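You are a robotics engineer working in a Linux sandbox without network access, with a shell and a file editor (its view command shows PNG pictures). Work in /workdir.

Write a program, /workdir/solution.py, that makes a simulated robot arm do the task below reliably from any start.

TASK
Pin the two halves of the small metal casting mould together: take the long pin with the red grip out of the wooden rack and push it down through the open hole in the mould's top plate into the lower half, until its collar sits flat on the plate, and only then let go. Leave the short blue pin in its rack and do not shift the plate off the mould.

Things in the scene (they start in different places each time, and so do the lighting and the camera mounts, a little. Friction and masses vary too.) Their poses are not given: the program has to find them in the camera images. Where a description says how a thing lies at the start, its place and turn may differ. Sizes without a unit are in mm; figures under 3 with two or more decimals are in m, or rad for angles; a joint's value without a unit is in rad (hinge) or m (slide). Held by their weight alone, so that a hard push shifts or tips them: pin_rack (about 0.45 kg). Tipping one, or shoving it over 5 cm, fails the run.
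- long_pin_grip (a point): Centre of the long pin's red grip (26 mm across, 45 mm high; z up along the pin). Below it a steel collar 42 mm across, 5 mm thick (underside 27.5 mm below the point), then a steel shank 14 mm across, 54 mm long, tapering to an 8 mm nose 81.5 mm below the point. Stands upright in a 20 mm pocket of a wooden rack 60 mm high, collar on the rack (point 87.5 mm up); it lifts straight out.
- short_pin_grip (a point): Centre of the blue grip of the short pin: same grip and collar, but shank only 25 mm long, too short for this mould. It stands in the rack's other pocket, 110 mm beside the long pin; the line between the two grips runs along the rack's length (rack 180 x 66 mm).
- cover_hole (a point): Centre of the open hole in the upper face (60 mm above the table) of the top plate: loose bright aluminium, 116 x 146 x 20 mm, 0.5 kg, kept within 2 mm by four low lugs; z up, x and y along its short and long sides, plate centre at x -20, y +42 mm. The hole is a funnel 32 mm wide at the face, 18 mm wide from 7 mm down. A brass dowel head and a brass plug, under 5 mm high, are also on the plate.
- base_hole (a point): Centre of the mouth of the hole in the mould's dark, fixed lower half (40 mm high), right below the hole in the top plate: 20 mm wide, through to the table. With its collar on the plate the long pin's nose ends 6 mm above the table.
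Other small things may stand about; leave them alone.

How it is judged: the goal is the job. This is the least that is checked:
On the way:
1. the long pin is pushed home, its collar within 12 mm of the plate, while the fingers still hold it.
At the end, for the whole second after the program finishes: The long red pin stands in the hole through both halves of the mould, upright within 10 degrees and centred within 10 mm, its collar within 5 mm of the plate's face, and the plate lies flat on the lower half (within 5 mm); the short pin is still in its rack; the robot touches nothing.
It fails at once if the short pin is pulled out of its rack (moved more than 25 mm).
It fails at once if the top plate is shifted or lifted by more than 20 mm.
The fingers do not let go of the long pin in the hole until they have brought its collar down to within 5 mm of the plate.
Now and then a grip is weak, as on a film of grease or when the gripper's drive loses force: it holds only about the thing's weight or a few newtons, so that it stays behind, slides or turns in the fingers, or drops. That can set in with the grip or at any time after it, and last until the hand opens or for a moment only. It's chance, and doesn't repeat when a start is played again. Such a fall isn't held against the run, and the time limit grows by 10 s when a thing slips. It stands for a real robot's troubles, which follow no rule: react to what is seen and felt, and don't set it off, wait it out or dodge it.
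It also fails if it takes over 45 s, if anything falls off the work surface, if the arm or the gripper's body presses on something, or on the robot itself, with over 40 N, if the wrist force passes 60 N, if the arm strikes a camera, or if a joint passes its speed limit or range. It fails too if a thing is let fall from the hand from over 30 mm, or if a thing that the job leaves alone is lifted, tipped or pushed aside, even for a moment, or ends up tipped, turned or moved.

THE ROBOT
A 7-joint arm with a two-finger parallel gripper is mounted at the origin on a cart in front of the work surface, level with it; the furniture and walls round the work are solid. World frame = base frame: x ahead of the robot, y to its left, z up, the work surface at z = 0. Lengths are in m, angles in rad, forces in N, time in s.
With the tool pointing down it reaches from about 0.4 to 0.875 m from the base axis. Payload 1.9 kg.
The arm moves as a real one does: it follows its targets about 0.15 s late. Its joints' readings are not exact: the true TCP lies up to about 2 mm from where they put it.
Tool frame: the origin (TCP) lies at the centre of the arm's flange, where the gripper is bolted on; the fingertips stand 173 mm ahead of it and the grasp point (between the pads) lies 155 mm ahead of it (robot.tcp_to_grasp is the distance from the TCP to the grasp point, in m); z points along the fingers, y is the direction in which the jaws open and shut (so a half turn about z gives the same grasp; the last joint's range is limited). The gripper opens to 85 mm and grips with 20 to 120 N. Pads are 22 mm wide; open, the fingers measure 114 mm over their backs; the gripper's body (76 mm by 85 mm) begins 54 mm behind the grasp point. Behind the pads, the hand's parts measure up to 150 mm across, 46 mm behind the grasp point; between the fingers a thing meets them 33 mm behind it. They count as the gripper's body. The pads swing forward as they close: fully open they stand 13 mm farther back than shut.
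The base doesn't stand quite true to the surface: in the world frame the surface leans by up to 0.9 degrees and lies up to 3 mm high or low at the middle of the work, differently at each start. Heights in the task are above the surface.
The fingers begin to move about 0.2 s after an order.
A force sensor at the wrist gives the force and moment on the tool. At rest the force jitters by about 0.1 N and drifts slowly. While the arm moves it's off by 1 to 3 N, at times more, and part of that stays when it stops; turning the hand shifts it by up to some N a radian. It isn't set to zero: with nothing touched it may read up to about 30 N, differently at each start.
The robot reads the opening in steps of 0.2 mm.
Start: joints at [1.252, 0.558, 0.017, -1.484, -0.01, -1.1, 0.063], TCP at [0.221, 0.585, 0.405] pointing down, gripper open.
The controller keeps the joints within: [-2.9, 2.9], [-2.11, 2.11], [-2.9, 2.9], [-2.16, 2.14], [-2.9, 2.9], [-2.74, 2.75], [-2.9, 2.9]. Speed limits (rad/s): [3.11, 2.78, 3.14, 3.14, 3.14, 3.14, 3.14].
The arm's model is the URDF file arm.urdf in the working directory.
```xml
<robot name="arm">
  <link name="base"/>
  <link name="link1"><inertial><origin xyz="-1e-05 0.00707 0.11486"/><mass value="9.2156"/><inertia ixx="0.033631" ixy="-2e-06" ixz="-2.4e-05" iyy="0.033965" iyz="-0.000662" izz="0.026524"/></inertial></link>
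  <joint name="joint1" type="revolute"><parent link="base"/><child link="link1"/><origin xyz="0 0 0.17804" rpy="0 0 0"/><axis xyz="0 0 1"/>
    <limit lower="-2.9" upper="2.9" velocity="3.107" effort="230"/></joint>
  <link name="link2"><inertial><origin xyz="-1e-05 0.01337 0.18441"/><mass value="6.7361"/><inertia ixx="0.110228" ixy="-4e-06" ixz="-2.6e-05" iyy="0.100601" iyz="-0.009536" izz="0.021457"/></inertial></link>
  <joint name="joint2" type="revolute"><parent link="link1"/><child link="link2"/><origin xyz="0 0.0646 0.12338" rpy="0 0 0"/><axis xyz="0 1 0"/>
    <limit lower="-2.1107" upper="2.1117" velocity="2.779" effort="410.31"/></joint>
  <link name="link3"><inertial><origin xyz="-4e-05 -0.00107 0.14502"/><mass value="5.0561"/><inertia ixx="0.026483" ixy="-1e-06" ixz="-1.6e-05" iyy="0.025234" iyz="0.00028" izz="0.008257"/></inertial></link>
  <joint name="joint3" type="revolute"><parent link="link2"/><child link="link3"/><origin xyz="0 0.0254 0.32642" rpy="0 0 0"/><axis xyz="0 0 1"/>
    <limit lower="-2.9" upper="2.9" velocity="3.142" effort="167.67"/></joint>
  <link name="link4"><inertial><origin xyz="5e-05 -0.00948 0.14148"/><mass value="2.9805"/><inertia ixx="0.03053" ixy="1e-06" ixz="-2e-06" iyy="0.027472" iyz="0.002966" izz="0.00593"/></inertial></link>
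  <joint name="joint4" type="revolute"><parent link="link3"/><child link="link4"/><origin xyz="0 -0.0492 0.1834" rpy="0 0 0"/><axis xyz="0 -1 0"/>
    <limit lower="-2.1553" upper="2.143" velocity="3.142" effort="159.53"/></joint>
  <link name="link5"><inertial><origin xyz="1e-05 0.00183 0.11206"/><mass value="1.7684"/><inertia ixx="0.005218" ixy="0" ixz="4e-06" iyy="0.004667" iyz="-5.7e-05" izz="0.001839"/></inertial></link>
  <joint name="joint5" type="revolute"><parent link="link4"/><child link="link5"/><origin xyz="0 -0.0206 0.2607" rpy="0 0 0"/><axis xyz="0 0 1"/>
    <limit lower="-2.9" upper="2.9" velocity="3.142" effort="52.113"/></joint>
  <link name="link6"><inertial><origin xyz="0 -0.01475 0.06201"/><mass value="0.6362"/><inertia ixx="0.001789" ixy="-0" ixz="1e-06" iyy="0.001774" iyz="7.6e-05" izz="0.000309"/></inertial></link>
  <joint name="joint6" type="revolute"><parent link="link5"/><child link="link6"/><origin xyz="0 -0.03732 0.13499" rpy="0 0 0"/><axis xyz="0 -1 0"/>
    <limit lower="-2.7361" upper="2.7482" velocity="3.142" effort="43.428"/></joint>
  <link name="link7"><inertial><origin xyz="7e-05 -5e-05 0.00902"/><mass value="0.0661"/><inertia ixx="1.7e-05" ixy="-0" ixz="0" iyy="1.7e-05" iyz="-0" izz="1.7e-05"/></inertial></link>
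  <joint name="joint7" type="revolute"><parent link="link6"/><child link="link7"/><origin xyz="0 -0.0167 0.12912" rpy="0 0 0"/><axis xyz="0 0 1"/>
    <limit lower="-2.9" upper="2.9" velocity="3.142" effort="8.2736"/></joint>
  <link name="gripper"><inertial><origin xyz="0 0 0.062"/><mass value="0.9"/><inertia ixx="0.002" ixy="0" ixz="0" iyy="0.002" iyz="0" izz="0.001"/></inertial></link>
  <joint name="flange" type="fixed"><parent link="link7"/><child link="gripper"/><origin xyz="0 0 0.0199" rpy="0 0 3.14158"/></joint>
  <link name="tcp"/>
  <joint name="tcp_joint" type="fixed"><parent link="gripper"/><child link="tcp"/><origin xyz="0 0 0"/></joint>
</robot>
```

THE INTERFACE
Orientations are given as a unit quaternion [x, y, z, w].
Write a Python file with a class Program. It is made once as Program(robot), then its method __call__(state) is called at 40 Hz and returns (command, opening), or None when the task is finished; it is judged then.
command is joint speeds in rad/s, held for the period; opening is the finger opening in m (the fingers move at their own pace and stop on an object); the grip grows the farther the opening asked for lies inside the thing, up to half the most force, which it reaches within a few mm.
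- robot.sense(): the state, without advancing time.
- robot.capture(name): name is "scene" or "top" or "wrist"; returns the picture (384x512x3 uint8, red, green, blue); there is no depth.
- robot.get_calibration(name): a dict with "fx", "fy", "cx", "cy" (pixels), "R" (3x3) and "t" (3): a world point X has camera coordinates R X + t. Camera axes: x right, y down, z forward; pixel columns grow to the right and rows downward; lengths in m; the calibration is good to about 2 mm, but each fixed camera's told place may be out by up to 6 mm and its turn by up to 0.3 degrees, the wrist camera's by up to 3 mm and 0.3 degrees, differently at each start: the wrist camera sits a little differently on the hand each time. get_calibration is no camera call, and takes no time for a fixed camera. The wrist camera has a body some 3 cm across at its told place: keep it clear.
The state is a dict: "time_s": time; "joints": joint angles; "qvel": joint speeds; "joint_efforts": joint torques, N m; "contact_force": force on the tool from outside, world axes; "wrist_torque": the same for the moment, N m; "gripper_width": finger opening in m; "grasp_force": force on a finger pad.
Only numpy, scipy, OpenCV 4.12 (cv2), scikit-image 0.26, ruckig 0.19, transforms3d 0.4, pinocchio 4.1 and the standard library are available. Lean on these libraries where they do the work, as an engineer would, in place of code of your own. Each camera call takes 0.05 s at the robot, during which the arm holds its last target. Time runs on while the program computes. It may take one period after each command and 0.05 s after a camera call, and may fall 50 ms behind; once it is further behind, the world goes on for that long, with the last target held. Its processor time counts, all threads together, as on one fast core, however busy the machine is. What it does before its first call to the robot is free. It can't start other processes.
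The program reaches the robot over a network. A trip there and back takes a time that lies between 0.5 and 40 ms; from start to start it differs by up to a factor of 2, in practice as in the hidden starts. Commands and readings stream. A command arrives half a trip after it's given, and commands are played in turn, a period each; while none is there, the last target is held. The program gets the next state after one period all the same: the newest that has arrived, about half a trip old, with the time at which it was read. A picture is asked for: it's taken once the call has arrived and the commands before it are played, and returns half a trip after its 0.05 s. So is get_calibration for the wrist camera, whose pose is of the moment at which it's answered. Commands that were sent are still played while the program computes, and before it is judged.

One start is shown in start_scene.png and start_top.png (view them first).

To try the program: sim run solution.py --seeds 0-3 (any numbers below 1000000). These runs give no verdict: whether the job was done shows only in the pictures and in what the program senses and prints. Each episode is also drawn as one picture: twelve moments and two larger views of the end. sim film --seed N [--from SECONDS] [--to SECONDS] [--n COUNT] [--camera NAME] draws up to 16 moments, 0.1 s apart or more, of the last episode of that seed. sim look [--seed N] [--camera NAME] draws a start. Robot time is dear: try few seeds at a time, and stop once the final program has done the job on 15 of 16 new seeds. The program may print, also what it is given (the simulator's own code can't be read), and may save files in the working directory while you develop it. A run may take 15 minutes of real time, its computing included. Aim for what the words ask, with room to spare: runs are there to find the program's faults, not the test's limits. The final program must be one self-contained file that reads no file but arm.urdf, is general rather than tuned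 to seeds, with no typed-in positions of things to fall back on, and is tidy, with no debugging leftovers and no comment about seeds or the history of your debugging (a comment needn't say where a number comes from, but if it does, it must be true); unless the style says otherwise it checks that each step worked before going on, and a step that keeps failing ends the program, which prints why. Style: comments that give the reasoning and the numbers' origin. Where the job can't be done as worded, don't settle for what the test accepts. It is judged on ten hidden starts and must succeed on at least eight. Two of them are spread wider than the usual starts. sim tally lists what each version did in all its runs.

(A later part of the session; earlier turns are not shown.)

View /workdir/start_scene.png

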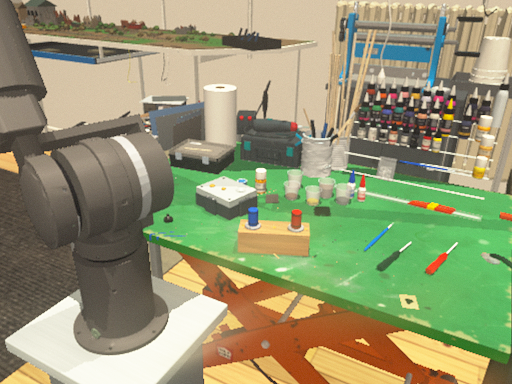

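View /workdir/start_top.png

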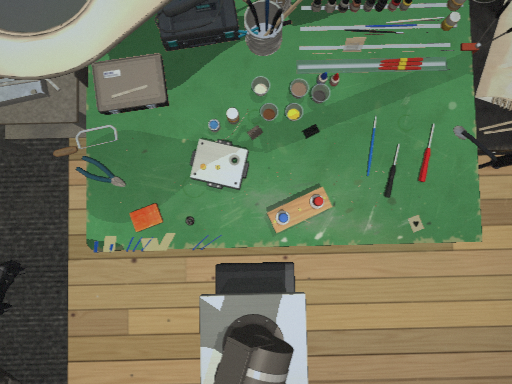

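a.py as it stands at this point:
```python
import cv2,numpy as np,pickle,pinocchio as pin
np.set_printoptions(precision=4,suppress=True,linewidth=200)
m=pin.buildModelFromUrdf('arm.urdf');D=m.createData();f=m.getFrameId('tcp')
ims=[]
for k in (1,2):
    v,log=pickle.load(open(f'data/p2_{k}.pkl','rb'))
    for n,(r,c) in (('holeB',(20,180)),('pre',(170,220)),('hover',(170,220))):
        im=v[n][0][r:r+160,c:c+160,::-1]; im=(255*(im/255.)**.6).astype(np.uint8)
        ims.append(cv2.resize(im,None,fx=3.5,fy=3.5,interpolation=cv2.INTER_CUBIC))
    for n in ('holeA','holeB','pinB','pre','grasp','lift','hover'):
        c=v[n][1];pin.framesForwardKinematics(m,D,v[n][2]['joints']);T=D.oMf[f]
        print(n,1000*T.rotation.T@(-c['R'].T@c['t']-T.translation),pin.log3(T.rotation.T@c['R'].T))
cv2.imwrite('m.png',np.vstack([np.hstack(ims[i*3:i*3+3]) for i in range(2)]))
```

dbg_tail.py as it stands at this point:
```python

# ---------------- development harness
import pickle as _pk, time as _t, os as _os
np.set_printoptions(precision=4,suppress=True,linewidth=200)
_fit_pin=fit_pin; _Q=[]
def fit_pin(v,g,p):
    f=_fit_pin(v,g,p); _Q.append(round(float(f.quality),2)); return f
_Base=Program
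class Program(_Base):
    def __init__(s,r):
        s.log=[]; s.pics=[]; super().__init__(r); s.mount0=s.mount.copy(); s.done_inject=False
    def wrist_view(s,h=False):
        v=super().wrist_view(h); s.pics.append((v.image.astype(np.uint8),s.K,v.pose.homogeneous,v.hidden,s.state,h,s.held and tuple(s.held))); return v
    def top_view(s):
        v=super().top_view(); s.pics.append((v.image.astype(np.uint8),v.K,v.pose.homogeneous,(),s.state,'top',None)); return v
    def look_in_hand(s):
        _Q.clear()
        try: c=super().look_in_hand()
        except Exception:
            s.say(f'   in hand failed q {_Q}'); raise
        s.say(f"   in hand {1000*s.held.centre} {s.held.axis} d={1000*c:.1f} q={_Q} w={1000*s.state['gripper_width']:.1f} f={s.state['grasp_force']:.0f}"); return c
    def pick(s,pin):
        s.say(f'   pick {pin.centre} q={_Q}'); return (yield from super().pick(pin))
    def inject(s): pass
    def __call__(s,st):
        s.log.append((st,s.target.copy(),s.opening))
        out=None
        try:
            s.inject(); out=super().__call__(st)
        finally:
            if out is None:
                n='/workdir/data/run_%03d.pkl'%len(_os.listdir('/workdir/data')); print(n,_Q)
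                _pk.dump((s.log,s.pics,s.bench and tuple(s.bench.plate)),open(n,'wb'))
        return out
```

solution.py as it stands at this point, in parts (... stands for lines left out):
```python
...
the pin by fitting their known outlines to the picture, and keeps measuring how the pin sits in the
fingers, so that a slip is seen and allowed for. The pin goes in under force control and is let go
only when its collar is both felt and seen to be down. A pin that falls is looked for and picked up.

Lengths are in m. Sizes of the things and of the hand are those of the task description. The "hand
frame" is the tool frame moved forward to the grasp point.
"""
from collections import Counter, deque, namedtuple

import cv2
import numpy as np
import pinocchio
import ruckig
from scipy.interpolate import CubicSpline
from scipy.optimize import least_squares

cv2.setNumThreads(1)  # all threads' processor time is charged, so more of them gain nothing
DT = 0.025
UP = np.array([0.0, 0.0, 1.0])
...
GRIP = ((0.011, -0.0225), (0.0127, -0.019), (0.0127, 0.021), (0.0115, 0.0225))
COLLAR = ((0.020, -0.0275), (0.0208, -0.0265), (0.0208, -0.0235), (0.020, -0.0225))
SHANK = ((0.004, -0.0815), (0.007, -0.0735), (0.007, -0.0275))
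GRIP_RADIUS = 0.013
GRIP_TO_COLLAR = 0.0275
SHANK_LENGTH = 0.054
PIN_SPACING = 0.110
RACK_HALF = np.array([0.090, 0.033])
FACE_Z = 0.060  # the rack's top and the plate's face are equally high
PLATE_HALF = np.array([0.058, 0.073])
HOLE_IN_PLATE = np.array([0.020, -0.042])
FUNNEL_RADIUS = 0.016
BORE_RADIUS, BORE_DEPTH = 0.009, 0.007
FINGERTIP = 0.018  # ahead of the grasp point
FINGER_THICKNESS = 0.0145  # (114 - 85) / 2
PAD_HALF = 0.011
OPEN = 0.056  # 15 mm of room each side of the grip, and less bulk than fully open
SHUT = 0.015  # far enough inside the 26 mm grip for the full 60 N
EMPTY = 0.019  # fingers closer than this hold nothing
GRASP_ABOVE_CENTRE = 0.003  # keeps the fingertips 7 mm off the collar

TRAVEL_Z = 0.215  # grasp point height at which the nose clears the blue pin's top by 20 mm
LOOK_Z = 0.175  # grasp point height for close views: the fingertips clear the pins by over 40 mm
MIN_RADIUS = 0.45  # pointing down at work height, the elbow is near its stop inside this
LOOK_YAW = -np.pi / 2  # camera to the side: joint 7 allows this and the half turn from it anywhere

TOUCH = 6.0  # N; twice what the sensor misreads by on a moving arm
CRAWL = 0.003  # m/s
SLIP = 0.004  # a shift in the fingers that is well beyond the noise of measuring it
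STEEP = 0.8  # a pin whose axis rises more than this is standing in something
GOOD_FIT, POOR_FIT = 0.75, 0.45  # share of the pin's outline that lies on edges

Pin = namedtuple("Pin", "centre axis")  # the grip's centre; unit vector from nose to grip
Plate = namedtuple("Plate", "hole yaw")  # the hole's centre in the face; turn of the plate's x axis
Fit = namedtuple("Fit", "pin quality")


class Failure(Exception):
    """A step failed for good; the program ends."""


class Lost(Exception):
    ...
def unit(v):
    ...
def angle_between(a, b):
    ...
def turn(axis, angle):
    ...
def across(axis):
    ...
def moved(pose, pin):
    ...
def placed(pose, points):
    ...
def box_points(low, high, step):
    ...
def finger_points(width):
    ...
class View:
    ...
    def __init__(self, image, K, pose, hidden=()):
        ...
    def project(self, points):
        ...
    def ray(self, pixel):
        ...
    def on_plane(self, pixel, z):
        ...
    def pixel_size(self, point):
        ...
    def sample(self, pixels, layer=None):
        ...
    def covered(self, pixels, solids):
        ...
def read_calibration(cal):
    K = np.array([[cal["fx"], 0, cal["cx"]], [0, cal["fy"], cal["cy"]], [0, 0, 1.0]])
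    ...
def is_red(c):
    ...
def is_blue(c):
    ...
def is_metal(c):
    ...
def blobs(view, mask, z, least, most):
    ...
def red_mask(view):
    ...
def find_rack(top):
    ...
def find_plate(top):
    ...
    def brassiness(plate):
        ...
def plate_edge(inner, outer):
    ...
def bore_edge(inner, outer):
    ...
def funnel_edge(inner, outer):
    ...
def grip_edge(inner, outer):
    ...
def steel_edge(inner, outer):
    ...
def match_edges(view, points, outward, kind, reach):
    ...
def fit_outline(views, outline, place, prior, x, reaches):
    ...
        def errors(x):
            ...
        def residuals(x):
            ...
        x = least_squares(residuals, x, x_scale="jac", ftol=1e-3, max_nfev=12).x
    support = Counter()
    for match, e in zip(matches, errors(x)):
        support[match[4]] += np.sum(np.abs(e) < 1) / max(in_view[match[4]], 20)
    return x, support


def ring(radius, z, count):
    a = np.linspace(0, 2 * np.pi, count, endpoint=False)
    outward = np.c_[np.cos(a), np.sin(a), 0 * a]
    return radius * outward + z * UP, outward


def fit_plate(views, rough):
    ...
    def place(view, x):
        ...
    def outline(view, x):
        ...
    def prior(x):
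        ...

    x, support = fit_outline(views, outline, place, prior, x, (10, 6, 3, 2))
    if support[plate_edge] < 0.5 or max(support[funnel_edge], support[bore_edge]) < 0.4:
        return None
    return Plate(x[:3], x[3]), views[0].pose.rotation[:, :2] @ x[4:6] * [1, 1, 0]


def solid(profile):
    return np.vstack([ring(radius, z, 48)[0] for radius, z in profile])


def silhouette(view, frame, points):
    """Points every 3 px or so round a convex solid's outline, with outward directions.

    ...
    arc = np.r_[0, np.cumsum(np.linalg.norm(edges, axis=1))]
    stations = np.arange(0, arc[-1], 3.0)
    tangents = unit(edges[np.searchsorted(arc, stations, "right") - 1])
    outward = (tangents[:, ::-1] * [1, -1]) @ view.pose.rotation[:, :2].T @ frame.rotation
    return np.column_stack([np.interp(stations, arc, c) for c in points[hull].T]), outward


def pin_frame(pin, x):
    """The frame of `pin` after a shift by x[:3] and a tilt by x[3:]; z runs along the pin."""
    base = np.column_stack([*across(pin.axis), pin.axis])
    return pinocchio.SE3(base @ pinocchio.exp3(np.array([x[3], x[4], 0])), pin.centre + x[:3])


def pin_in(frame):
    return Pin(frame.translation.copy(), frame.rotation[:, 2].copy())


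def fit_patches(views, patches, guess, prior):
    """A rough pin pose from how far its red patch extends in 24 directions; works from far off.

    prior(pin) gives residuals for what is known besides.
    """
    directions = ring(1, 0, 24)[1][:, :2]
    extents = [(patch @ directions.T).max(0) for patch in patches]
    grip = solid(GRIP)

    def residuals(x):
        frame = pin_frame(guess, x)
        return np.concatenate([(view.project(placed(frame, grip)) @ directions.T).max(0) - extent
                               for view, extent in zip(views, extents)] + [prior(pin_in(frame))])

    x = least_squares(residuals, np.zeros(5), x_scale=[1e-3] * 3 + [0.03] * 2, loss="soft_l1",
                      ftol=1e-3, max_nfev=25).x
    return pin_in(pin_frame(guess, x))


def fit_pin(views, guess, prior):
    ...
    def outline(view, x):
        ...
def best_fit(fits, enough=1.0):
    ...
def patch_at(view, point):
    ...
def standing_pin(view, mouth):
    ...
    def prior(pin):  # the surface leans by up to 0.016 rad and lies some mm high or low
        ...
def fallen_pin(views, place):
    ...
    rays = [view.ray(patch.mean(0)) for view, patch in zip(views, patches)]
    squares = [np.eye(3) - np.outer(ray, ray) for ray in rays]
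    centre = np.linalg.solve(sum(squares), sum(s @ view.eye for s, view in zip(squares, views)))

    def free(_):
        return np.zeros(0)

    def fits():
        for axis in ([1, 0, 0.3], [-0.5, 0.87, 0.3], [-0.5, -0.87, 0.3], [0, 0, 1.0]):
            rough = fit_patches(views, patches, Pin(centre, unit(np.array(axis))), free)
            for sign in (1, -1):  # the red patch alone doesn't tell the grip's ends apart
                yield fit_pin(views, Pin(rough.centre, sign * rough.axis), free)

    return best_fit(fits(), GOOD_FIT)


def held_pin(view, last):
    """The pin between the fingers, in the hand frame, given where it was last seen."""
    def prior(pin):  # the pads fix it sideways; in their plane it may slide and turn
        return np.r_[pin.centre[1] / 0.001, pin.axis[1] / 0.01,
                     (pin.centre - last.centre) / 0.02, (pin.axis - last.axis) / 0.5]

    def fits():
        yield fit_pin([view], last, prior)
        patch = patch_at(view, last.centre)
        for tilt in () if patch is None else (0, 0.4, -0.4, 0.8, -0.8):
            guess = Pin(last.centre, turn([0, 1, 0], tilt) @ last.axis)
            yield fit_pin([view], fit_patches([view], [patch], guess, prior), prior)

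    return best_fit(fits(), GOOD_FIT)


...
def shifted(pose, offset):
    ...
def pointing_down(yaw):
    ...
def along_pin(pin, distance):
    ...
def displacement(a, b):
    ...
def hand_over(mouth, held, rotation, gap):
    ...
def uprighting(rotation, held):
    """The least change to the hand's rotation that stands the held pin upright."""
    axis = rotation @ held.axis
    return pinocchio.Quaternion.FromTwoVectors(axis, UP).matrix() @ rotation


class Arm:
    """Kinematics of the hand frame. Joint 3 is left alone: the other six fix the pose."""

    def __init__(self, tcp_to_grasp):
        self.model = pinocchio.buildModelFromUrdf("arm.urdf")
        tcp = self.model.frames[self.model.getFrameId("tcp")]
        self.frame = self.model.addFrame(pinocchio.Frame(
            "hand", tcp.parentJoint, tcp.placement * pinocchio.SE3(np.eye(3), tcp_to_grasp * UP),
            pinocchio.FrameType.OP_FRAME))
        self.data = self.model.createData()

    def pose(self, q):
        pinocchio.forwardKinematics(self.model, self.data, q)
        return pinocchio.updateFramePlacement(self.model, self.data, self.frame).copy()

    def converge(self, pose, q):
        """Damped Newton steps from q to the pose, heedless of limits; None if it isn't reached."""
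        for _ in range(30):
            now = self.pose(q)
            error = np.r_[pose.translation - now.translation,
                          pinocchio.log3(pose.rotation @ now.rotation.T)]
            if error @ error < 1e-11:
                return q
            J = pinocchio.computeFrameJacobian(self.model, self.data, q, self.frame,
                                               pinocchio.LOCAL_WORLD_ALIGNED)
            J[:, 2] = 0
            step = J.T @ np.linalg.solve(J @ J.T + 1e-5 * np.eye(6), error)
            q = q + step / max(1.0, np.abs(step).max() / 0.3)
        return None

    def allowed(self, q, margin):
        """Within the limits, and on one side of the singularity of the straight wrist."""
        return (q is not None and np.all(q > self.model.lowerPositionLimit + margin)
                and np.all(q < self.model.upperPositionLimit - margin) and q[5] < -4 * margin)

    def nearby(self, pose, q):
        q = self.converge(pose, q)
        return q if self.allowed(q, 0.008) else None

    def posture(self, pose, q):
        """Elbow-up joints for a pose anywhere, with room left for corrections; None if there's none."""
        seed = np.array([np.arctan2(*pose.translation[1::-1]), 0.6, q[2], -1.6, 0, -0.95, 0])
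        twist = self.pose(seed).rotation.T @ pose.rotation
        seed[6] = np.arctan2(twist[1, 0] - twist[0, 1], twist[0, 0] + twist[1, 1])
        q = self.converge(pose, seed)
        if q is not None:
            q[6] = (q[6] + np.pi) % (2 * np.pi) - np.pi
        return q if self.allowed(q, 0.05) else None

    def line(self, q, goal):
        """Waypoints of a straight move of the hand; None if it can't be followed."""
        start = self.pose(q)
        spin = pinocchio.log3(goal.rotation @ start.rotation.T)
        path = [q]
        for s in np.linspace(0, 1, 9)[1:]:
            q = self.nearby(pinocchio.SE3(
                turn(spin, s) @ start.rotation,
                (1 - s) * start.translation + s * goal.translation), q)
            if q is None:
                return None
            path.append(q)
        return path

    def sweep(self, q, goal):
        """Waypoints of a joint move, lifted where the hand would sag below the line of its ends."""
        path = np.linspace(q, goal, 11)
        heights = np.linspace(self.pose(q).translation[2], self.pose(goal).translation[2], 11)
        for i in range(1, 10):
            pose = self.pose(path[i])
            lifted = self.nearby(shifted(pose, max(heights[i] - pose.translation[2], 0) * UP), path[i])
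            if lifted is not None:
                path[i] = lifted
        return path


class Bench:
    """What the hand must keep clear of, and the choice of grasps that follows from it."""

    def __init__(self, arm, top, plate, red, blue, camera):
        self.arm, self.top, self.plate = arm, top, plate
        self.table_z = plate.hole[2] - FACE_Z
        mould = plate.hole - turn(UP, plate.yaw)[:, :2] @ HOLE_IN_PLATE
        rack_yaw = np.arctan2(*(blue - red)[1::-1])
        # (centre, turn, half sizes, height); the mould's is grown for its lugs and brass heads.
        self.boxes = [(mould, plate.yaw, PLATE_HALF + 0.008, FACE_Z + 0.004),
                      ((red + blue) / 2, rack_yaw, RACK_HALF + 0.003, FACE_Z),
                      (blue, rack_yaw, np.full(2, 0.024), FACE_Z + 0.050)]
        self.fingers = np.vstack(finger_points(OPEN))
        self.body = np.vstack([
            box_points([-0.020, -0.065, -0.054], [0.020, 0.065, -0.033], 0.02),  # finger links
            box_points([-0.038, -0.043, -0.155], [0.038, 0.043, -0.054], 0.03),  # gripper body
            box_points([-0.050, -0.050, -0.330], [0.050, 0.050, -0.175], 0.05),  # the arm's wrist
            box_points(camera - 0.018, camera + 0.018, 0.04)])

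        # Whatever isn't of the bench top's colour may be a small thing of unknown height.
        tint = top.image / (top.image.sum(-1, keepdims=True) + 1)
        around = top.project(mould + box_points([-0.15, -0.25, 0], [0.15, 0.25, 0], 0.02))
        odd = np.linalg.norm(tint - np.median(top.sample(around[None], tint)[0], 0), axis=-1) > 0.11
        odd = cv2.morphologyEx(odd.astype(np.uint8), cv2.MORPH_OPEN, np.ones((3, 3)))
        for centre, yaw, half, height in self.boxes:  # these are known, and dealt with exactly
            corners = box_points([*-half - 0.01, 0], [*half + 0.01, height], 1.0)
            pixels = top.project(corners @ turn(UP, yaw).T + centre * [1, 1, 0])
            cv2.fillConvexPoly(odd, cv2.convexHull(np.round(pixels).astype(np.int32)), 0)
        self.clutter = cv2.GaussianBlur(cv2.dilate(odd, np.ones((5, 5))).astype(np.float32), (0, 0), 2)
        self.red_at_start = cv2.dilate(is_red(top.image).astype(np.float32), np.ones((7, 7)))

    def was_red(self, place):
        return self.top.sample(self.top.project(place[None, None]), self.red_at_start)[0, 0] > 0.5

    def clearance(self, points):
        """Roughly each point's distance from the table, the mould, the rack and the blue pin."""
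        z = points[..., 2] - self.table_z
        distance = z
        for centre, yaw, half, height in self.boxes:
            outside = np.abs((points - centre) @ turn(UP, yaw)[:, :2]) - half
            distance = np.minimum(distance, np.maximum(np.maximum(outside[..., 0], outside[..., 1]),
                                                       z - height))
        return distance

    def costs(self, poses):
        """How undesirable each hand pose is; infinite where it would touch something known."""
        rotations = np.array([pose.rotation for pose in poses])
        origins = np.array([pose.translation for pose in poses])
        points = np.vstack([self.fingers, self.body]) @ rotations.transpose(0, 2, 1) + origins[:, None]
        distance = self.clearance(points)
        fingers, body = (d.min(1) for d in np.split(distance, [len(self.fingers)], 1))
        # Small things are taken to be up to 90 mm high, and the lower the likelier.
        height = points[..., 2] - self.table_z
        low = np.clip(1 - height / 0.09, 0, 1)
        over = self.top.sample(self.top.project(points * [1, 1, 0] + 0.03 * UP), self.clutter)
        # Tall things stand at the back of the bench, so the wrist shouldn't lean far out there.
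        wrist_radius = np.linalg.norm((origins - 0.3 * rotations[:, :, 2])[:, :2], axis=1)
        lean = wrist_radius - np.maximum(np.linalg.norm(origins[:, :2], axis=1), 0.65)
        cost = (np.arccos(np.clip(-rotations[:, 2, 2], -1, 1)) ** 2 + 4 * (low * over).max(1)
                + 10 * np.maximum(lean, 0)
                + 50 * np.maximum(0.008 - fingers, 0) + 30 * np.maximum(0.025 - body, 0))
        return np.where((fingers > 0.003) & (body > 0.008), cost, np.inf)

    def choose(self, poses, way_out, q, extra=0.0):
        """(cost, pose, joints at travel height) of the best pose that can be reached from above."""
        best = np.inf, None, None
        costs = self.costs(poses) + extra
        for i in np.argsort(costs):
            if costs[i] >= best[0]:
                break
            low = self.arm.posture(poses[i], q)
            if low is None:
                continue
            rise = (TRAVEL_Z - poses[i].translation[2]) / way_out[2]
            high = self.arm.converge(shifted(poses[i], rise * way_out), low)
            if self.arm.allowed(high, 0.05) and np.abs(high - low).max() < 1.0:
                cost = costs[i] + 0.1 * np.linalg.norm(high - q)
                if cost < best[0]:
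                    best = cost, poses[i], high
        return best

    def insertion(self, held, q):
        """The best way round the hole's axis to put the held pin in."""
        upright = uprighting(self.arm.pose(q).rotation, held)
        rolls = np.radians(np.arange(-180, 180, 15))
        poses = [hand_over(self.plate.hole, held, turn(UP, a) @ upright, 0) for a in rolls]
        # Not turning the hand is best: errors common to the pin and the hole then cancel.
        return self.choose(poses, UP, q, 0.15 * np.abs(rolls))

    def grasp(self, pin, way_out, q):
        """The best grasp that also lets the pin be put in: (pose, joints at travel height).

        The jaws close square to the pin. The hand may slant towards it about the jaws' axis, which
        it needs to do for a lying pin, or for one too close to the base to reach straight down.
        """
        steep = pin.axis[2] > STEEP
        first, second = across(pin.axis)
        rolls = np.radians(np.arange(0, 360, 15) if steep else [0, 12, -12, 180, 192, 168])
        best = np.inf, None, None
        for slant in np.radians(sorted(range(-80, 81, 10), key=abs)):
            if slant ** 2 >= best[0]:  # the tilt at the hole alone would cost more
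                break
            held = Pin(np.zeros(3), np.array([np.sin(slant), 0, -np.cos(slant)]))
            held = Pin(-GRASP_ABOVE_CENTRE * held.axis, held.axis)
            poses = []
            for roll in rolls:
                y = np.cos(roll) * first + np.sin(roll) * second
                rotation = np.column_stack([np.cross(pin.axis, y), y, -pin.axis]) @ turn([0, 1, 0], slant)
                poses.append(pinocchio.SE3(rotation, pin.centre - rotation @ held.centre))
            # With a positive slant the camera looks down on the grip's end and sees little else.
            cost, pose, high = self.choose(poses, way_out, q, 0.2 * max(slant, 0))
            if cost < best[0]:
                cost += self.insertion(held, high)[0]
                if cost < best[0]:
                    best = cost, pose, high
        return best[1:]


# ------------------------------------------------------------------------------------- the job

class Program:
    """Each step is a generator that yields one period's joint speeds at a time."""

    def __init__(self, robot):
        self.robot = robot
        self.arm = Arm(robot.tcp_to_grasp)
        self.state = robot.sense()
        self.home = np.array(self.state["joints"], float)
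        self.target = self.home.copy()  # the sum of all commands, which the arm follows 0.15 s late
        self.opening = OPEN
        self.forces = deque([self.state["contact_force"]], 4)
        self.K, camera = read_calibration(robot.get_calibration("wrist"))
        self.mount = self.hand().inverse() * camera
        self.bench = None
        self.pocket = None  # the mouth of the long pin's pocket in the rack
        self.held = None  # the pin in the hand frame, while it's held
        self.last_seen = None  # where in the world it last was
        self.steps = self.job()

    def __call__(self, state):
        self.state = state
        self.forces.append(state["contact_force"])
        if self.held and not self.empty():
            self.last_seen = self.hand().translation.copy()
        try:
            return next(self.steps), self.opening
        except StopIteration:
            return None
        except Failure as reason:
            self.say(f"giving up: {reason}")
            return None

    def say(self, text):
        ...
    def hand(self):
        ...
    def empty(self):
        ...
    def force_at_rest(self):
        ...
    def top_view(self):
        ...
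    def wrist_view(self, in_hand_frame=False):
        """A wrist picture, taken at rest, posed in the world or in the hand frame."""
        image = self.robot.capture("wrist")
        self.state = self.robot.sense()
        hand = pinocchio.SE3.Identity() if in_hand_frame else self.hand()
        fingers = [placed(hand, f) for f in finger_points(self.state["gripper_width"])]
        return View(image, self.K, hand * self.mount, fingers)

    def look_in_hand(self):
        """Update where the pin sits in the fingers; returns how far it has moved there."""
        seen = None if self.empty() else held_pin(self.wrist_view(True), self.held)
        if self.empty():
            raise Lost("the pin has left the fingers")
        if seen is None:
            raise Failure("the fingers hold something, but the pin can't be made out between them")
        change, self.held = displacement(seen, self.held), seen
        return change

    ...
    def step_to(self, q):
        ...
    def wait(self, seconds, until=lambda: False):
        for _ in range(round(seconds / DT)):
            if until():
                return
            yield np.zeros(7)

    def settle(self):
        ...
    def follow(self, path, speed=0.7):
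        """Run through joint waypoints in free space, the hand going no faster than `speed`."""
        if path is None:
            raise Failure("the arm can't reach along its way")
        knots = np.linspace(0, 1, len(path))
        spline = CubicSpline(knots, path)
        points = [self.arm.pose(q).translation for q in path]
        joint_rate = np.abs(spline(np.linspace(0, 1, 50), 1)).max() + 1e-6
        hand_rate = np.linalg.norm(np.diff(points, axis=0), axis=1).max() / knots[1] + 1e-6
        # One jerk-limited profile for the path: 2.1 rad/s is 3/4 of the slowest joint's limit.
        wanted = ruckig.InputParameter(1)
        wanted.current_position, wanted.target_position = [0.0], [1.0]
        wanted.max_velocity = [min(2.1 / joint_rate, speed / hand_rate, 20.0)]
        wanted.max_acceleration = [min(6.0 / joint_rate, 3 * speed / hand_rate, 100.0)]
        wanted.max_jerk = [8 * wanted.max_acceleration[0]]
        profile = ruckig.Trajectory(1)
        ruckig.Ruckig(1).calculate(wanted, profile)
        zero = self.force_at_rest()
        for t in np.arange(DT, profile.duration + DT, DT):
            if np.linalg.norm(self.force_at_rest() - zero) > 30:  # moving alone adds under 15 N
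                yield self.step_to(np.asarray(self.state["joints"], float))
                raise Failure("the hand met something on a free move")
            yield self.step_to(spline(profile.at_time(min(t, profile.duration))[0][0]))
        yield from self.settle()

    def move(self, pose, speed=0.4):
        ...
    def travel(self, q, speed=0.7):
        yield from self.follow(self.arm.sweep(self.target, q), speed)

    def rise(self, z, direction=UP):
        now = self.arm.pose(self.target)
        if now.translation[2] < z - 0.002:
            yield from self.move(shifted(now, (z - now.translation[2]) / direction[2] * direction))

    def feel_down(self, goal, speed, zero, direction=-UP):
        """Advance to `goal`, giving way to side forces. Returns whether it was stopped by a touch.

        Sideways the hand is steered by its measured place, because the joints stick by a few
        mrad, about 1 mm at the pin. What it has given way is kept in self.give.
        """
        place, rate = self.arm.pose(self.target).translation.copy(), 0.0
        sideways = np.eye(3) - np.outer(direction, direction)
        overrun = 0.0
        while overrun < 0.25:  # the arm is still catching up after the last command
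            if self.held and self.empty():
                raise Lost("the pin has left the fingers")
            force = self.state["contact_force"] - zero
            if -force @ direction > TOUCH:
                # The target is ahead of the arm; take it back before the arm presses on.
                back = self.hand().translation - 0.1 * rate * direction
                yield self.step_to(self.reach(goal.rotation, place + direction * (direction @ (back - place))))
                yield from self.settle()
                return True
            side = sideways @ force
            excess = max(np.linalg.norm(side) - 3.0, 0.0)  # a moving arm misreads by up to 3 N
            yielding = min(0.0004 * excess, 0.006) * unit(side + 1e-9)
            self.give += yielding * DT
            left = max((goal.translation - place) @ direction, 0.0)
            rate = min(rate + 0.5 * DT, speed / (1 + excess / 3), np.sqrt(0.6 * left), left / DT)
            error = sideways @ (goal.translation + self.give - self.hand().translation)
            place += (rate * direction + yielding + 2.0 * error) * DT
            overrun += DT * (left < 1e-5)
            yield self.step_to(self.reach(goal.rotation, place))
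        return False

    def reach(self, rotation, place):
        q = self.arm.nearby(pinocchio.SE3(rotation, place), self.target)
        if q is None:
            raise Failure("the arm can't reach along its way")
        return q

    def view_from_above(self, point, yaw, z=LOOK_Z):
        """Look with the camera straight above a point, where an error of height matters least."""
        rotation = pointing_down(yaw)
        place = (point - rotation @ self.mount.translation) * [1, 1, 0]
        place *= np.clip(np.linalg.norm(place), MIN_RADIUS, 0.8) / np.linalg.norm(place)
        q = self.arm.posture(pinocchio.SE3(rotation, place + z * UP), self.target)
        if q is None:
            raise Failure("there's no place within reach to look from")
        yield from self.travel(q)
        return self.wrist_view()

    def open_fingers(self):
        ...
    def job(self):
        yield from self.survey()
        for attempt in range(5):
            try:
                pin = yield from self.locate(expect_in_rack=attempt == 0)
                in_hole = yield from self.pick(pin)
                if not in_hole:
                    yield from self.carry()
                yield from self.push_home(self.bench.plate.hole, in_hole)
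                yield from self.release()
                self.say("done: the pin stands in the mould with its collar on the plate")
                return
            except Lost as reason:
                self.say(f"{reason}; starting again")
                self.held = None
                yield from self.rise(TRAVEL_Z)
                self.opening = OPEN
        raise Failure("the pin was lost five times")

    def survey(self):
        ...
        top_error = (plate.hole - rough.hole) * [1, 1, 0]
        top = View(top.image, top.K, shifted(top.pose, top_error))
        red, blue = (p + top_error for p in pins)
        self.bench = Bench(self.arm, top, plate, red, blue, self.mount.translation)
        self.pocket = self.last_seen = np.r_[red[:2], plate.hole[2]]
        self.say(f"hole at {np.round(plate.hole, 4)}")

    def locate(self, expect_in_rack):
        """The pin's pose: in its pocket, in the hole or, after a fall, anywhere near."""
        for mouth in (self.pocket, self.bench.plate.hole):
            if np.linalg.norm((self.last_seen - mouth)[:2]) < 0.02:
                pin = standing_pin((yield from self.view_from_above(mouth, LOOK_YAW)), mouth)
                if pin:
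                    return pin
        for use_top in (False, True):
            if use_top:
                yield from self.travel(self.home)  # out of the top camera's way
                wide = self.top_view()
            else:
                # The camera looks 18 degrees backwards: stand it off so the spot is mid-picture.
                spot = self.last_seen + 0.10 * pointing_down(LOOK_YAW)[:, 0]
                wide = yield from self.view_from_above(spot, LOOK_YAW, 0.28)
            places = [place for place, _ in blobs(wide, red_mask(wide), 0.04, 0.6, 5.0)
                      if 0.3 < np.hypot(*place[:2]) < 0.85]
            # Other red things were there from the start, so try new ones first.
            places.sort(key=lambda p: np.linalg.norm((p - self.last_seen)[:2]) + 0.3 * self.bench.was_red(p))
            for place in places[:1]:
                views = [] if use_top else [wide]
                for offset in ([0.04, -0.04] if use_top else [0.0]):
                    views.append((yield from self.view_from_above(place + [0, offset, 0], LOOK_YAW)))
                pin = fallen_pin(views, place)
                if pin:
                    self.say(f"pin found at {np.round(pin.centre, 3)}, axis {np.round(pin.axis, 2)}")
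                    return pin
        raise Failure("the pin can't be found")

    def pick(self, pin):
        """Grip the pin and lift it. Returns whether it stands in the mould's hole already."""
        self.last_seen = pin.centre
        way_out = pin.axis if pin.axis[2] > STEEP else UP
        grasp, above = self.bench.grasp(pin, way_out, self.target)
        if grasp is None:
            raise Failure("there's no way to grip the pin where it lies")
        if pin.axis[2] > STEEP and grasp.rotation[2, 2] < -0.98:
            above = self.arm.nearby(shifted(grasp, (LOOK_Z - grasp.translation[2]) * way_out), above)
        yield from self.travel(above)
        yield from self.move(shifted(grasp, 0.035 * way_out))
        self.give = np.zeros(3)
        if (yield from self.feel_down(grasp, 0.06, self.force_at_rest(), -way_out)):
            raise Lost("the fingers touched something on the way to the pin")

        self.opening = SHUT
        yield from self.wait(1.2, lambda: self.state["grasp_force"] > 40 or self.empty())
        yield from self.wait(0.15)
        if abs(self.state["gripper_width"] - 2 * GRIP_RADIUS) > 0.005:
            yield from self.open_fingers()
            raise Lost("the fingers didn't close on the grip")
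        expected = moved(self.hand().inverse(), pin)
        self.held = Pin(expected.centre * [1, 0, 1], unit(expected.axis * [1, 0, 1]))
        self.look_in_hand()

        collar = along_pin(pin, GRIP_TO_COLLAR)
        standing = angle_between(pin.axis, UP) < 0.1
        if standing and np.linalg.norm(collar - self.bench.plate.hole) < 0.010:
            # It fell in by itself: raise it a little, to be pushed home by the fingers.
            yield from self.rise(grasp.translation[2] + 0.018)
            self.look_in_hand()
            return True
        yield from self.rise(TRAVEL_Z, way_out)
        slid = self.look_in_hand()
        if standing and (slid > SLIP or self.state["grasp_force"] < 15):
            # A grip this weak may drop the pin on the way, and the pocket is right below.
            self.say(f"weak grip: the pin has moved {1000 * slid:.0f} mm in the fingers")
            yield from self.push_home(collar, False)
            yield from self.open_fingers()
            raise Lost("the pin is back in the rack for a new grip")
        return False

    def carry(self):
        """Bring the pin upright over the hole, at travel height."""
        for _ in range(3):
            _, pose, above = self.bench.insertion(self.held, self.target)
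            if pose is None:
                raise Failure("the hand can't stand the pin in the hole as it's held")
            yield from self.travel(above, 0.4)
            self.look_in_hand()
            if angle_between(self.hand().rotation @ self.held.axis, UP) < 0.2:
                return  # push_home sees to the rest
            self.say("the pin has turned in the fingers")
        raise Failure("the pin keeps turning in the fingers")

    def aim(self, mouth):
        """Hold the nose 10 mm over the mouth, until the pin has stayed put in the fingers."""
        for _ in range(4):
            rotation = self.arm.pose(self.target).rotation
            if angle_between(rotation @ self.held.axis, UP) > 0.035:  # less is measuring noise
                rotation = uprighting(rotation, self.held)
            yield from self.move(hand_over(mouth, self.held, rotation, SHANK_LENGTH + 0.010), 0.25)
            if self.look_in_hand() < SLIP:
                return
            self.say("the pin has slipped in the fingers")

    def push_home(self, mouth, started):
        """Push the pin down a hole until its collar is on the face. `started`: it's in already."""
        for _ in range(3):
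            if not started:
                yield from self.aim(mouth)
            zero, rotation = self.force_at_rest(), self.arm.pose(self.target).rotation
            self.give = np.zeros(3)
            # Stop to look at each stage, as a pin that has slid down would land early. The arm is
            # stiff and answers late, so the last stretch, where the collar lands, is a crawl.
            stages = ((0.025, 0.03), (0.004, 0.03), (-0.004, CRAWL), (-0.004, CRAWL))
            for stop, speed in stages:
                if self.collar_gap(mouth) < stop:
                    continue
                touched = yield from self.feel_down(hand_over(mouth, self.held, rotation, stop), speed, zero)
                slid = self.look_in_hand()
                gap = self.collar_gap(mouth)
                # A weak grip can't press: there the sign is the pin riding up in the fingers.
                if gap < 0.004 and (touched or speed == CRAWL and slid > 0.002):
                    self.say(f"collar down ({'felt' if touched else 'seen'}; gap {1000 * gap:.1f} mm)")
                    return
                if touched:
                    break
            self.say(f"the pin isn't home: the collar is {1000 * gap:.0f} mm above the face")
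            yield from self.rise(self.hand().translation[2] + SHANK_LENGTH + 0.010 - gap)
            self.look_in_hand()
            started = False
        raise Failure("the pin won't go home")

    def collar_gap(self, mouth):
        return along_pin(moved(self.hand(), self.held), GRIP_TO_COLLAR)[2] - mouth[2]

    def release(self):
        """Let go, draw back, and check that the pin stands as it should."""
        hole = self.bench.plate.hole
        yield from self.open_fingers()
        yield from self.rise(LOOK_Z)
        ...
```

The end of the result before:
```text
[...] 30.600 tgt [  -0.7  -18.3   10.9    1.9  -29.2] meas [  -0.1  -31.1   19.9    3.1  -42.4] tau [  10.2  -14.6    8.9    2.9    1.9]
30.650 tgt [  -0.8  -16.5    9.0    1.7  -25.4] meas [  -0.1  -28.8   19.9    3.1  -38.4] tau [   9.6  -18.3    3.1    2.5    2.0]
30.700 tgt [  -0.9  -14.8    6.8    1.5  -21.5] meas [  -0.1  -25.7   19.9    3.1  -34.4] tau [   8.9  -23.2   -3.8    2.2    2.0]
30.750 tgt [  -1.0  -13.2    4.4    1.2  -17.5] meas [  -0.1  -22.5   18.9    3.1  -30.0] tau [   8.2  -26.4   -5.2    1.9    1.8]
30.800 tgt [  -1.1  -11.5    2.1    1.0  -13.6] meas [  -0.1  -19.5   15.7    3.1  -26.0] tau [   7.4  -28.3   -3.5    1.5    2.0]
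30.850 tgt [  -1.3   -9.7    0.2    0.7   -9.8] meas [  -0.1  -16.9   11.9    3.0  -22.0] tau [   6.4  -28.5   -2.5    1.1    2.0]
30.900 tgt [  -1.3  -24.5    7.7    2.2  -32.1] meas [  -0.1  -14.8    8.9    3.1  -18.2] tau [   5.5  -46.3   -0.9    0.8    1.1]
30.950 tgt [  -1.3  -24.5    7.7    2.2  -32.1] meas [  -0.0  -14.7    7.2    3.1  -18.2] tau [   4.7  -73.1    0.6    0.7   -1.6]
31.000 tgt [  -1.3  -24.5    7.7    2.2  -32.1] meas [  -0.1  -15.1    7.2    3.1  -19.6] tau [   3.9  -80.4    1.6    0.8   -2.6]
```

```bash
cd /workdir; cat > idf.py <<'E'
import pickle,numpy as np,sys
from scipy.optimize import least_squares
from scipy.signal import lfilter
np.set_printoptions(precision=3,suppress=True,linewidth=200)
h=0.005
def load(n):
    d=pickle.load(open(n,'rb')); log=d[1] if 'p2' in n else d[0]
    t=np.array([l[0]['time_s'] for l in log]); return t,np.array([l[1] for l in log]),np.array([l[0]['joints'] for l in log])
def sim(t,tg,p):
    d,T,f,tau=p; tt=np.arange(t[0],t[-1],h); r=np.interp(tt-d,t,tg)-tg[0]; a=np.exp(-h/T)
    for _ in range(2): r=lfilter([1-a],[1,-a],r)
    q=0;I=0;o=[];f=f/1000
    for x in r.tolist():
        s=x-q+I
        if s>f:q=x+I-f
        elif s<-f:q=x+I+f
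        I+=(x-q)*h/tau;o.append(q)
    return np.interp(t,tt,o)+tg[0]
for n in sys.argv[1:]:
    t,tg,q=load(n); print(n)
    for j in (0,1,3,4,5,6):
        v=np.abs(np.gradient(q[:,j],t)); w=1000/(1+v/0.1)*(t>3)
        r=least_squares(lambda p:w*(sim(t,tg[:,j],p)-q[:,j]),[.05,.05,3,.2],bounds=([0,.005,0,.03],[.2,.2,30,3]),x_scale=[.01,.01,1,.05],diff_step=1e-2,loss='soft_l1')
        print(j+1,r.x,'rms',r.fun.std().round(2),'nofric',(w*(sim(t,tg[:,j],[*r.x[:2],0,1])-q[:,j])).std().round(2))
E
python idf.py data/run_003.pkl data/p2_1.pkl data/p2_2.pkl
```

```text
data/run_003.pkl
1 [0.052 0.056 2.234 0.463] rms 0.9 nofric 1.26
2 [0.086 0.035 4.08  0.411] rms 0.82 nofric 1.37
4 [0.007 0.081 6.538 0.292] rms 0.67 nofric 1.8
5 [0.    0.112 7.261 0.27 ] rms 0.72 nofric 1.9
6 [0.02  0.065 3.579 0.363] rms 0.42 nofric 1.07
7 [0.012 0.069 2.496 0.339] rms 0.25 nofric 0.74
data/p2_1.pkl
1 [0.076 0.038 5.072 0.579] rms 1.13 nofric 1.54
2 [0.119 0.012 3.482 1.066] rms 1.39 nofric 1.99
4 [0.046 0.056 7.381 0.327] rms 1.66 nofric 2.44
5 [0.    0.005 9.041 0.253] rms 0.37 nofric 1.97
6 [0.032 0.059 3.972 0.471] rms 1.06 nofric 1.59
7 [0.015 0.067 2.155 0.266] rms 0.15 nofric 0.54
data/p2_2.pkl
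1 [0.054 0.049 4.585 0.874] rms 0.97 nofric 1.44
2 [0.078 0.031 5.924 0.674] rms 1.55 nofric 2.41
4 [0.036 0.061 6.251 0.379] rms 2.82 nofric 3.42
5 [0.    0.066 6.153 0.278] rms 0.4 nofric 0.92
6 [0.009 0.066 5.533 0.457] rms 1.43 nofric 2.24
7 [0.015 0.068 1.863 0.224] rms 0.09 nofric 0.46
```

```bash
cd /workdir; python - <<'E'
s=open('solution.py').read()
def rep(a,b,n=1):
    global s
    assert s.count(a)>=1,a
    s=s.replace(a,b)
def between(a,b,new):
    global s
    i=s.index(a); j=s.index(b,i) if b else len(s); s=s[:i]+new+s[j:]
rep('''TOUCH = 6.0''','''# On reversing, a joint stands still until its controller's integrator has swung over its dry
# friction, which throws the hand up to 7 mm off a vertical line. These are about 85% of the friction
# (as an angle error, rad) and the integrators' time constants (s), both fitted to logged moves.
STICTION = np.array([2.0, 3.4, 0.0, 5.6, 5.6, 3.2, 1.7]) * 1e-3
WIND_UP = np.array([0.46, 0.42, 0.4, 0.30, 0.27, 0.37, 0.30])

TOUCH = 6.0''')
rep("CRAWL = 0.003  # m/s","CRAWL = 0.004  # m/s; the collar then lands with about 10 N")
between("def held_pin(","    def fits():\n        yield fit_pin([view], last",'''def held_pin(view, last, offset_doubt, tilt_doubt):
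    """The pin between the fingers, in the hand frame, given where it was last seen.

    One picture tells a shift along the line of sight only poorly from a tilt, so the fit leans on
    the last pose: by the two doubts, which plain evidence of a slip can still overrule.
    """
    square = np.cross([0, 1, 0], last.axis)

    def prior(pin):
        changes = np.array([(pin.centre - last.centre) @ square / offset_doubt,
                            pin.axis @ square / tilt_doubt])
        # The pads fix it in the direction of the jaws.
        return np.r_[pin.centre[1] / 0.001, pin.axis[1] / 0.01, 4 * np.tanh(changes / 4)]

''')
rep('''def fit_patches(''','''def extents(pixels):
    """How far a patch of pixels reaches in each of 24 directions."""
    return (pixels @ ring(1, 0, 24)[1][:, :2].T).max(0)


def grip_extents(view, frame):
    return extents(view.project(placed(frame, solid(GRIP))))


def fit_patches(''')
between('''    """A rough pin pose from how far''',"    x = least_squares(residuals, np.zeros(5), x_scale",'''    """A rough pin pose from the extents of its red patch in each view; works from far off.

    prior(pin) gives residuals for what is known besides.
    """
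    seen = [extents(patch) for patch in patches]

    def residuals(x):
        frame = pin_frame(guess, x)
        return np.concatenate([grip_extents(view, frame) - e for view, e in zip(views, seen)]
                              + [prior(pin_in(frame))])

''')
rep("def pin_frame(pin, x):","def pin_frame(pin, x=np.zeros(5)):")
rep("def solid(profile):","@cache\ndef solid(profile):")
rep("def ring(radius","@cache\ndef ring(radius")
rep("namedtuple\n\nimport","namedtuple\nfrom functools import cache\n\nimport")
rep("0.6, q[2], -1.6","0.6, 0, -1.6"); rep("def posture(self, pose, q)","def posture(self, pose)")
rep("self.arm.posture(poses[i], q)","self.arm.posture(poses[i])"); rep("place + z * UP), self.target)","place + z * UP))")
rep('''"""Each step is a generator that yields one period's joint speeds at a time."""''','''"""Each step is a generator that sets self.target and self.opening, and yields once a period."""''')
rep('''        self.target = self.home.copy()  # the sum of all commands, which the arm follows 0.15 s late
''','''        self.target = self.home.copy()  # where the joints should be; they follow 0.15 s late
        self.command = JointCommand(self.home, self.arm.model.velocityLimit)
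''')
rep('''            return next(self.steps), self.opening
''','''            next(self.steps)
            return self.command.towards(self.target), self.opening
''')
rep('''class Bench:''','''class JointCommand:
    """Turns joint targets into speeds, with a lead that breaks the joints loose when they reverse."""

    def __init__(self, q, speed_limits):
        self.sent, self.last_target = q.copy(), q.copy()
        self.limits = 0.85 * speed_limits
        self.friction = np.zeros(7)  # the friction that the joints now have to overcome
        self.wound = np.zeros(7)  # how much of it their integrators have taken over

    def towards(self, target):
        # The friction changes sides over about 2 mrad of travel, so tiny corrections don't kick.
        self.friction = np.clip(self.friction + 6 * (target - self.last_target), -STICTION, STICTION)
        lead = self.friction - self.wound
        self.wound += lead * DT / WIND_UP
        speeds = np.clip((target + lead - self.sent) / DT, -self.limits, self.limits)
        self.sent += speeds * DT
        self.last_target = target.copy()
        return speeds


class Bench:''')
between("    def look_in_hand(self)","    def wait(",'''    def look_in_hand(self, offset_doubt=0.0007, tilt_doubt=0.2, fresh=False):
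        """Update where the pin sits in the fingers; returns how far it has moved there."""
        view = self.wrist_view(in_hand_frame=True)
        if self.empty():
            raise Lost("the pin has left the fingers")
        seen = held_pin(view, self.held, offset_doubt, tilt_doubt)
        if seen is None:
            raise Failure("the fingers hold something, but the pin can't be made out between them")
        shift = grip_extents(view, pin_frame(seen)) - grip_extents(view, pin_frame(self.held))
        if not fresh and np.abs(shift).max() < 1.5:  # px, about 1 mm: only the light has changed
            return 0.0
        change, self.held = displacement(seen, self.held), seen
        return change

    # ---- motions

''')
rep("            yield np.zeros(7)\n","            yield\n")
rep('''                yield self.step_to(np.asarray(self.state["joints"], float))
''','''                self.target = np.asarray(self.state["joints"], float)
                yield
''')
rep('''            yield self.step_to(spline(profile.at_time(min(t, profile.duration))[0][0]))
''','''            self.target = spline(profile.at_time(min(t, profile.duration))[0][0])
            yield
''')
between("    def feel_down(","    def view_from_above",'''    def feel_along(self, direction, goal, speed, zero):
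        """Advance to the pose `goal`, giving way to side forces. Returns whether a touch stopped it.

        What the hand has given way is kept in self.give from one stretch to the next.
        """
        place, rate = self.arm.pose(self.target).translation.copy(), 0.0
        overrun = 0.0
        while overrun < 0.25:  # the arm is still catching up after the last command
            if self.held and self.empty():
                raise Lost("the pin has left the fingers")
            force = self.state["contact_force"] - zero
            push = -force @ direction
            if push > TOUCH:
                # The target is ahead of the arm: take it back, or the arm would press on.
                ahead = (place - self.hand().translation) @ direction + 0.1 * rate
                self.reach(goal.rotation, place - ahead * direction)
                yield from self.settle()
                return True
            side = force + push * direction
            excess = max(np.linalg.norm(side) - TOUCH / 2, 0.0)
            self.give += min(0.0004 * excess, 0.006) * unit(side + 1e-9) * DT
            error = goal.translation + self.give - place
            left = max(error @ direction, 0.0)
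            rate = min(rate + 0.4 * DT, speed / (1 + excess / 3), np.sqrt(0.6 * left), left / DT)
            place += rate * direction * DT + 0.25 * (error - (error @ direction) * direction)
            overrun += DT * (left < 1e-5)
            self.reach(goal.rotation, place)
            yield
        return False

    def reach(self, rotation, place):
        q = self.arm.nearby(pinocchio.SE3(rotation, place), self.target)
        if q is None:
            raise Failure("the arm can't reach along its way")
        self.target = q

    def draw_out(self, distance, direction=UP):
        """Lift the held pin gently, so that it doesn't drag along what it stands in."""
        self.give = np.zeros(3)
        goal = shifted(self.arm.pose(self.target), distance * direction)
        zero = self.free_force - TOUCH * direction  # the pin's weight and some rubbing are no touch
        if (yield from self.feel_along(direction, goal, 0.07, zero)):
            raise Failure("the pin is stuck")

''')
rep('''        self.bench = None
''','''        self.free_force = None  # what the sensor reads with the hand as now and nothing touched
        self.give = np.zeros(3)
        self.bench = None
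''')
rep('''        self.give = np.zeros(3)
        if (yield from self.feel_down(grasp, 0.06, self.force_at_rest(), -way_out)):''','''        self.give, self.free_force = np.zeros(3), self.force_at_rest()
        if (yield from self.feel_along(-way_out, grasp, 0.06, self.free_force)):''')
between("        expected = moved(self.hand().inverse(), pin)","    def carry(",'''        expected = moved(self.hand().inverse(), pin)
        self.held = Pin(expected.centre * [1, 0, 1], unit(expected.axis * [1, 0, 1]))
        collar = along_pin(pin, GRIP_TO_COLLAR)
        standing = angle_between(pin.axis, UP) < 0.05
        # A standing pin was measured from straight above, and closing on it hardly moves it.
        self.look_in_hand(*((0.0004, 0.004) if standing else (0.002, 0.04)), fresh=True)

        if standing and np.linalg.norm(collar - self.bench.plate.hole) < 0.010:
            # It fell in by itself: raise it a little, to be pushed home by the fingers.
            yield from self.draw_out(0.016)
            self.look_in_hand()
            return True
        yield from self.draw_out(SHANK_LENGTH if pin.axis[2] > STEEP else 0.015, way_out)
        if standing and (self.look_in_hand() > SLIP or self.state["grasp_force"] < 15):
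            # A grip this weak may drop the pin on the way, and the pocket is right below.
            self.say("the grip is weak")
            yield from self.push_home(collar, True)
            yield from self.open_fingers()
            raise Lost("the pin is back in the rack for a new grip")
        yield from self.rise(TRAVEL_Z)
        self.look_in_hand()
        return False

''')
between("    def aim(self","    def collar_gap",'''    def aim(self, mouth):
        """Hold the nose 10 mm over the mouth, until the pin has stayed put in the fingers."""
        for _ in range(4):
            rotation = self.arm.pose(self.target).rotation
            if angle_between(rotation @ self.held.axis, UP) > 0.025:  # less is measuring noise
                rotation = uprighting(rotation, self.held)
            yield from self.move(hand_over(mouth, self.held, rotation, SHANK_LENGTH + 0.010), 0.25)
            if self.look_in_hand() < SLIP:
                break
            self.say("the pin has slipped in the fingers")
        self.give, self.free_force = np.zeros(3), self.force_at_rest()

    def push_home(self, mouth, started):
        """Push the pin down a hole until its collar is on the face. `started`: it's aimed already."""
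        if not started:
            yield from self.aim(mouth)
        gap, blocked = self.collar_gap(mouth), 0
        for _ in range(12):
            # Stop and look on the way, since a pin that has slid down would land early. The arm is
            # stiff and answers late, so the last 4 mm, where the collar lands, are a crawl.
            stop, speed = (0.025, 0.03) if gap > 0.035 else (0.004, 0.03) if gap > 0.007 else (-0.004, CRAWL)
            goal = hand_over(mouth, self.held, self.arm.pose(self.target).rotation, stop)
            touched = yield from self.feel_along(-UP, goal, speed, self.free_force)
            slid = self.look_in_hand()
            gap = self.collar_gap(mouth)
            # Nothing but the collar can land this deep. A weak grip can't press: then the sign is
            # that the pin has ridden up in the fingers.
            if abs(gap) < 0.0045 and (touched or speed == CRAWL and slid > 0.002):
                self.say(f"collar down ({'felt' if touched else 'seen'}; gap {1000 * gap:.1f} mm)")
                return
            blocked += touched
            if touched and blocked % 2 == 0:  # once may be a graze on the funnel
                self.say(f"the pin is blocked with its collar {1000 * gap:.0f} mm above the face")
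                if blocked == 6:
                    break
                yield from self.draw_out(SHANK_LENGTH + 0.010 - gap)
                self.look_in_hand()
                yield from self.aim(mouth)
                gap = self.collar_gap(mouth)
        raise Failure("the pin won't go home")

''')
rep("self.locate(expect_in_rack=attempt == 0)","self.locate()"); rep("def locate(self, expect_in_rack)","def locate(self)"); rep("for attempt in range(5)","for _ in range(5)")
open('solution.py','w').write(s)
s=open('dbg_tail.py').read()
s=s.replace("def look_in_hand(s):","def look_in_hand(s,*a,**k):").replace("super().look_in_hand()","super().look_in_hand(*a,**k)")
open('dbg_tail.py','w').write(s)
E
cat solution.py dbg_tail.py > dbg.py; sim run dbg.py --seeds 4-6
```

```text
seed 4: stopped at 10.48 s: the program stopped with an error, or used up its computing time (10.48 s, 0.68 s of it while the program computed)
  peaks (forces smoothed over 0.04 s; joint_speed as a share of its limit): {'wrist_N': 17.39, 'joint_speed': 0.65}
  printed:
    Traceback (most recent call last):
      File "/workdir/dbg.py", line 1198, in __call__
        s.inject(); out=super().__call__(st)
                        ~~~~~~~~~~~~~~~~^^^^
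      File "/workdir/dbg.py", line 824, in __call__
        next(self.steps)
        ~~~~^^^^^^^^^^^^
      File "/workdir/dbg.py", line 989, in job
        in_hole = yield from self.pick(pin)
                  ^^^^^^^^^^^^^^^^^^^^^^^^^
      File "/workdir/dbg.py", line 1192, in pick
        s.say(f'   pick {pin.centre} q={_Q}'); return (yield from super().pick(pin))
                                                       ^^^^^^^^^^^^^^^^^^^^^^^^^^^^
      File "/workdir/dbg.py", line 1085, in pick
        self.look_in_hand(*((0.0004, 0.004) if standing else (0.002, 0.04)), fresh=True)
        ~~~~~~~~~~~~~~~~~^^^^^^^^^^^^^^^^^^^^^^^^^^^^^^^^^^^^^^^^^^^^^^^^^^^^^^^^^^^^^^^
      File "/workdir/dbg.py", line 1187, in look_in_hand
        try: c=super().look_in_hand(*a,**k)
               ~~~~~~~~~~~~~~~~~~~~^^^^^^^^
      File "/workdir/dbg.py", line 859, in look_in_hand
        view = self.wrist_view(in_hand_frame=True)
    TypeError: Program.wrist_view() got an unexpected keyword argument 'in_hand_frame'
      5.5 s  hole at [ 0.5245 -0.2177  0.0612]
      6.8 s     pick [ 0.4284 -0.0061  0.0856] q=[0.87]
     10.5 s     in hand failed q []
    /workdir/data/run_006.pkl []
seed 5: stopped at 9.63 s: the program stopped with an error, or used up its computing time (9.63 s, 0.68 s of it while the program computed)
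  peaks (forces smoothed over 0.04 s; joint_speed as a share of its limit): {'wrist_N': 12.68, 'joint_speed': 0.65}
  printed:
    Traceback (most recent call last):
      File "/workdir/dbg.py", line 1198, in __call__
        s.inject(); out=super().__call__(st)
                        ~~~~~~~~~~~~~~~~^^^^
      File "/workdir/dbg.py", line 824, in __call__
        next(self.steps)
        ~~~~^^^^^^^^^^^^
      File "/workdir/dbg.py", line 989, in job
        in_hole = yield from self.pick(pin)
                  ^^^^^^^^^^^^^^^^^^^^^^^^^
      File "/workdir/dbg.py", line 1192, in pick
        s.say(f'   pick {pin.centre} q={_Q}'); return (yield from super().pick(pin))
                                                       ^^^^^^^^^^^^^^^^^^^^^^^^^^^^
      File "/workdir/dbg.py", line 1085, in pick
        self.look_in_hand(*((0.0004, 0.004) if standing else (0.002, 0.04)), fresh=True)
        ~~~~~~~~~~~~~~~~~^^^^^^^^^^^^^^^^^^^^^^^^^^^^^^^^^^^^^^^^^^^^^^^^^^^^^^^^^^^^^^^
      File "/workdir/dbg.py", line 1187, in look_in_hand
        try: c=super().look_in_hand(*a,**k)
               ~~~~~~~~~~~~~~~~~~~~^^^^^^^^
      File "/workdir/dbg.py", line 859, in look_in_hand
        view = self.wrist_view(in_hand_frame=True)
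    TypeError: Program.wrist_view() got an unexpected keyword argument 'in_hand_frame'
      5.2 s  hole at [0.4681 0.0155 0.0598]
      6.4 s     pick [ 0.5566 -0.0969  0.0828] q=[0.98]
      9.6 s     in hand failed q []
    /workdir/data/run_004.pkl []
seed 6: stopped at 10.23 s: the program stopped with an error, or used up its computing time (10.23 s, 0.62 s of it while the program computed)
  peaks (forces smoothed over 0.04 s; joint_speed as a share of its limit): {'wrist_N': 22.62, 'joint_speed': 0.65}
  printed:
    Traceback (most recent call last):
      File "/workdir/dbg.py", line 1198, in __call__
        s.inject(); out=super().__call__(st)
                        ~~~~~~~~~~~~~~~~^^^^
      File "/workdir/dbg.py", line 824, in __call__
        next(self.steps)
        ~~~~^^^^^^^^^^^^
      File "/workdir/dbg.py", line 989, in job
        in_hole = yield from self.pick(pin)
                  ^^^^^^^^^^^^^^^^^^^^^^^^^
      File "/workdir/dbg.py", line 1192, in pick
        s.say(f'   pick {pin.centre} q={_Q}'); return (yield from super().pick(pin))
                                                       ^^^^^^^^^^^^^^^^^^^^^^^^^^^^
      File "/workdir/dbg.py", line 1085, in pick
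        self.look_in_hand(*((0.0004, 0.004) if standing else (0.002, 0.04)), fresh=True)
        ~~~~~~~~~~~~~~~~~^^^^^^^^^^^^^^^^^^^^^^^^^^^^^^^^^^^^^^^^^^^^^^^^^^^^^^^^^^^^^^^
      File "/workdir/dbg.py", line 1187, in look_in_hand
        try: c=super().look_in_hand(*a,**k)
               ~~~~~~~~~~~~~~~~~~~~^^^^^^^^
      File "/workdir/dbg.py", line 859, in look_in_hand
        view = self.wrist_view(in_hand_frame=True)
    TypeError: Program.wrist_view() got an unexpected keyword argument 'in_hand_frame'
      5.5 s  hole at [ 0.4836 -0.1663  0.0652]
      6.8 s     pick [0.4435 0.0633 0.0909] q=[0.98]
     10.2 s     in hand failed q []
    /workdir/data/run_005.pkl []
seed 4 drawn, picture: /workdir/pics/film_7_4.png
seed 5 drawn, picture: /workdir/pics/film_7_5.png
seed 6 drawn, picture: /workdir/pics/film_7_6.png
3 run
```

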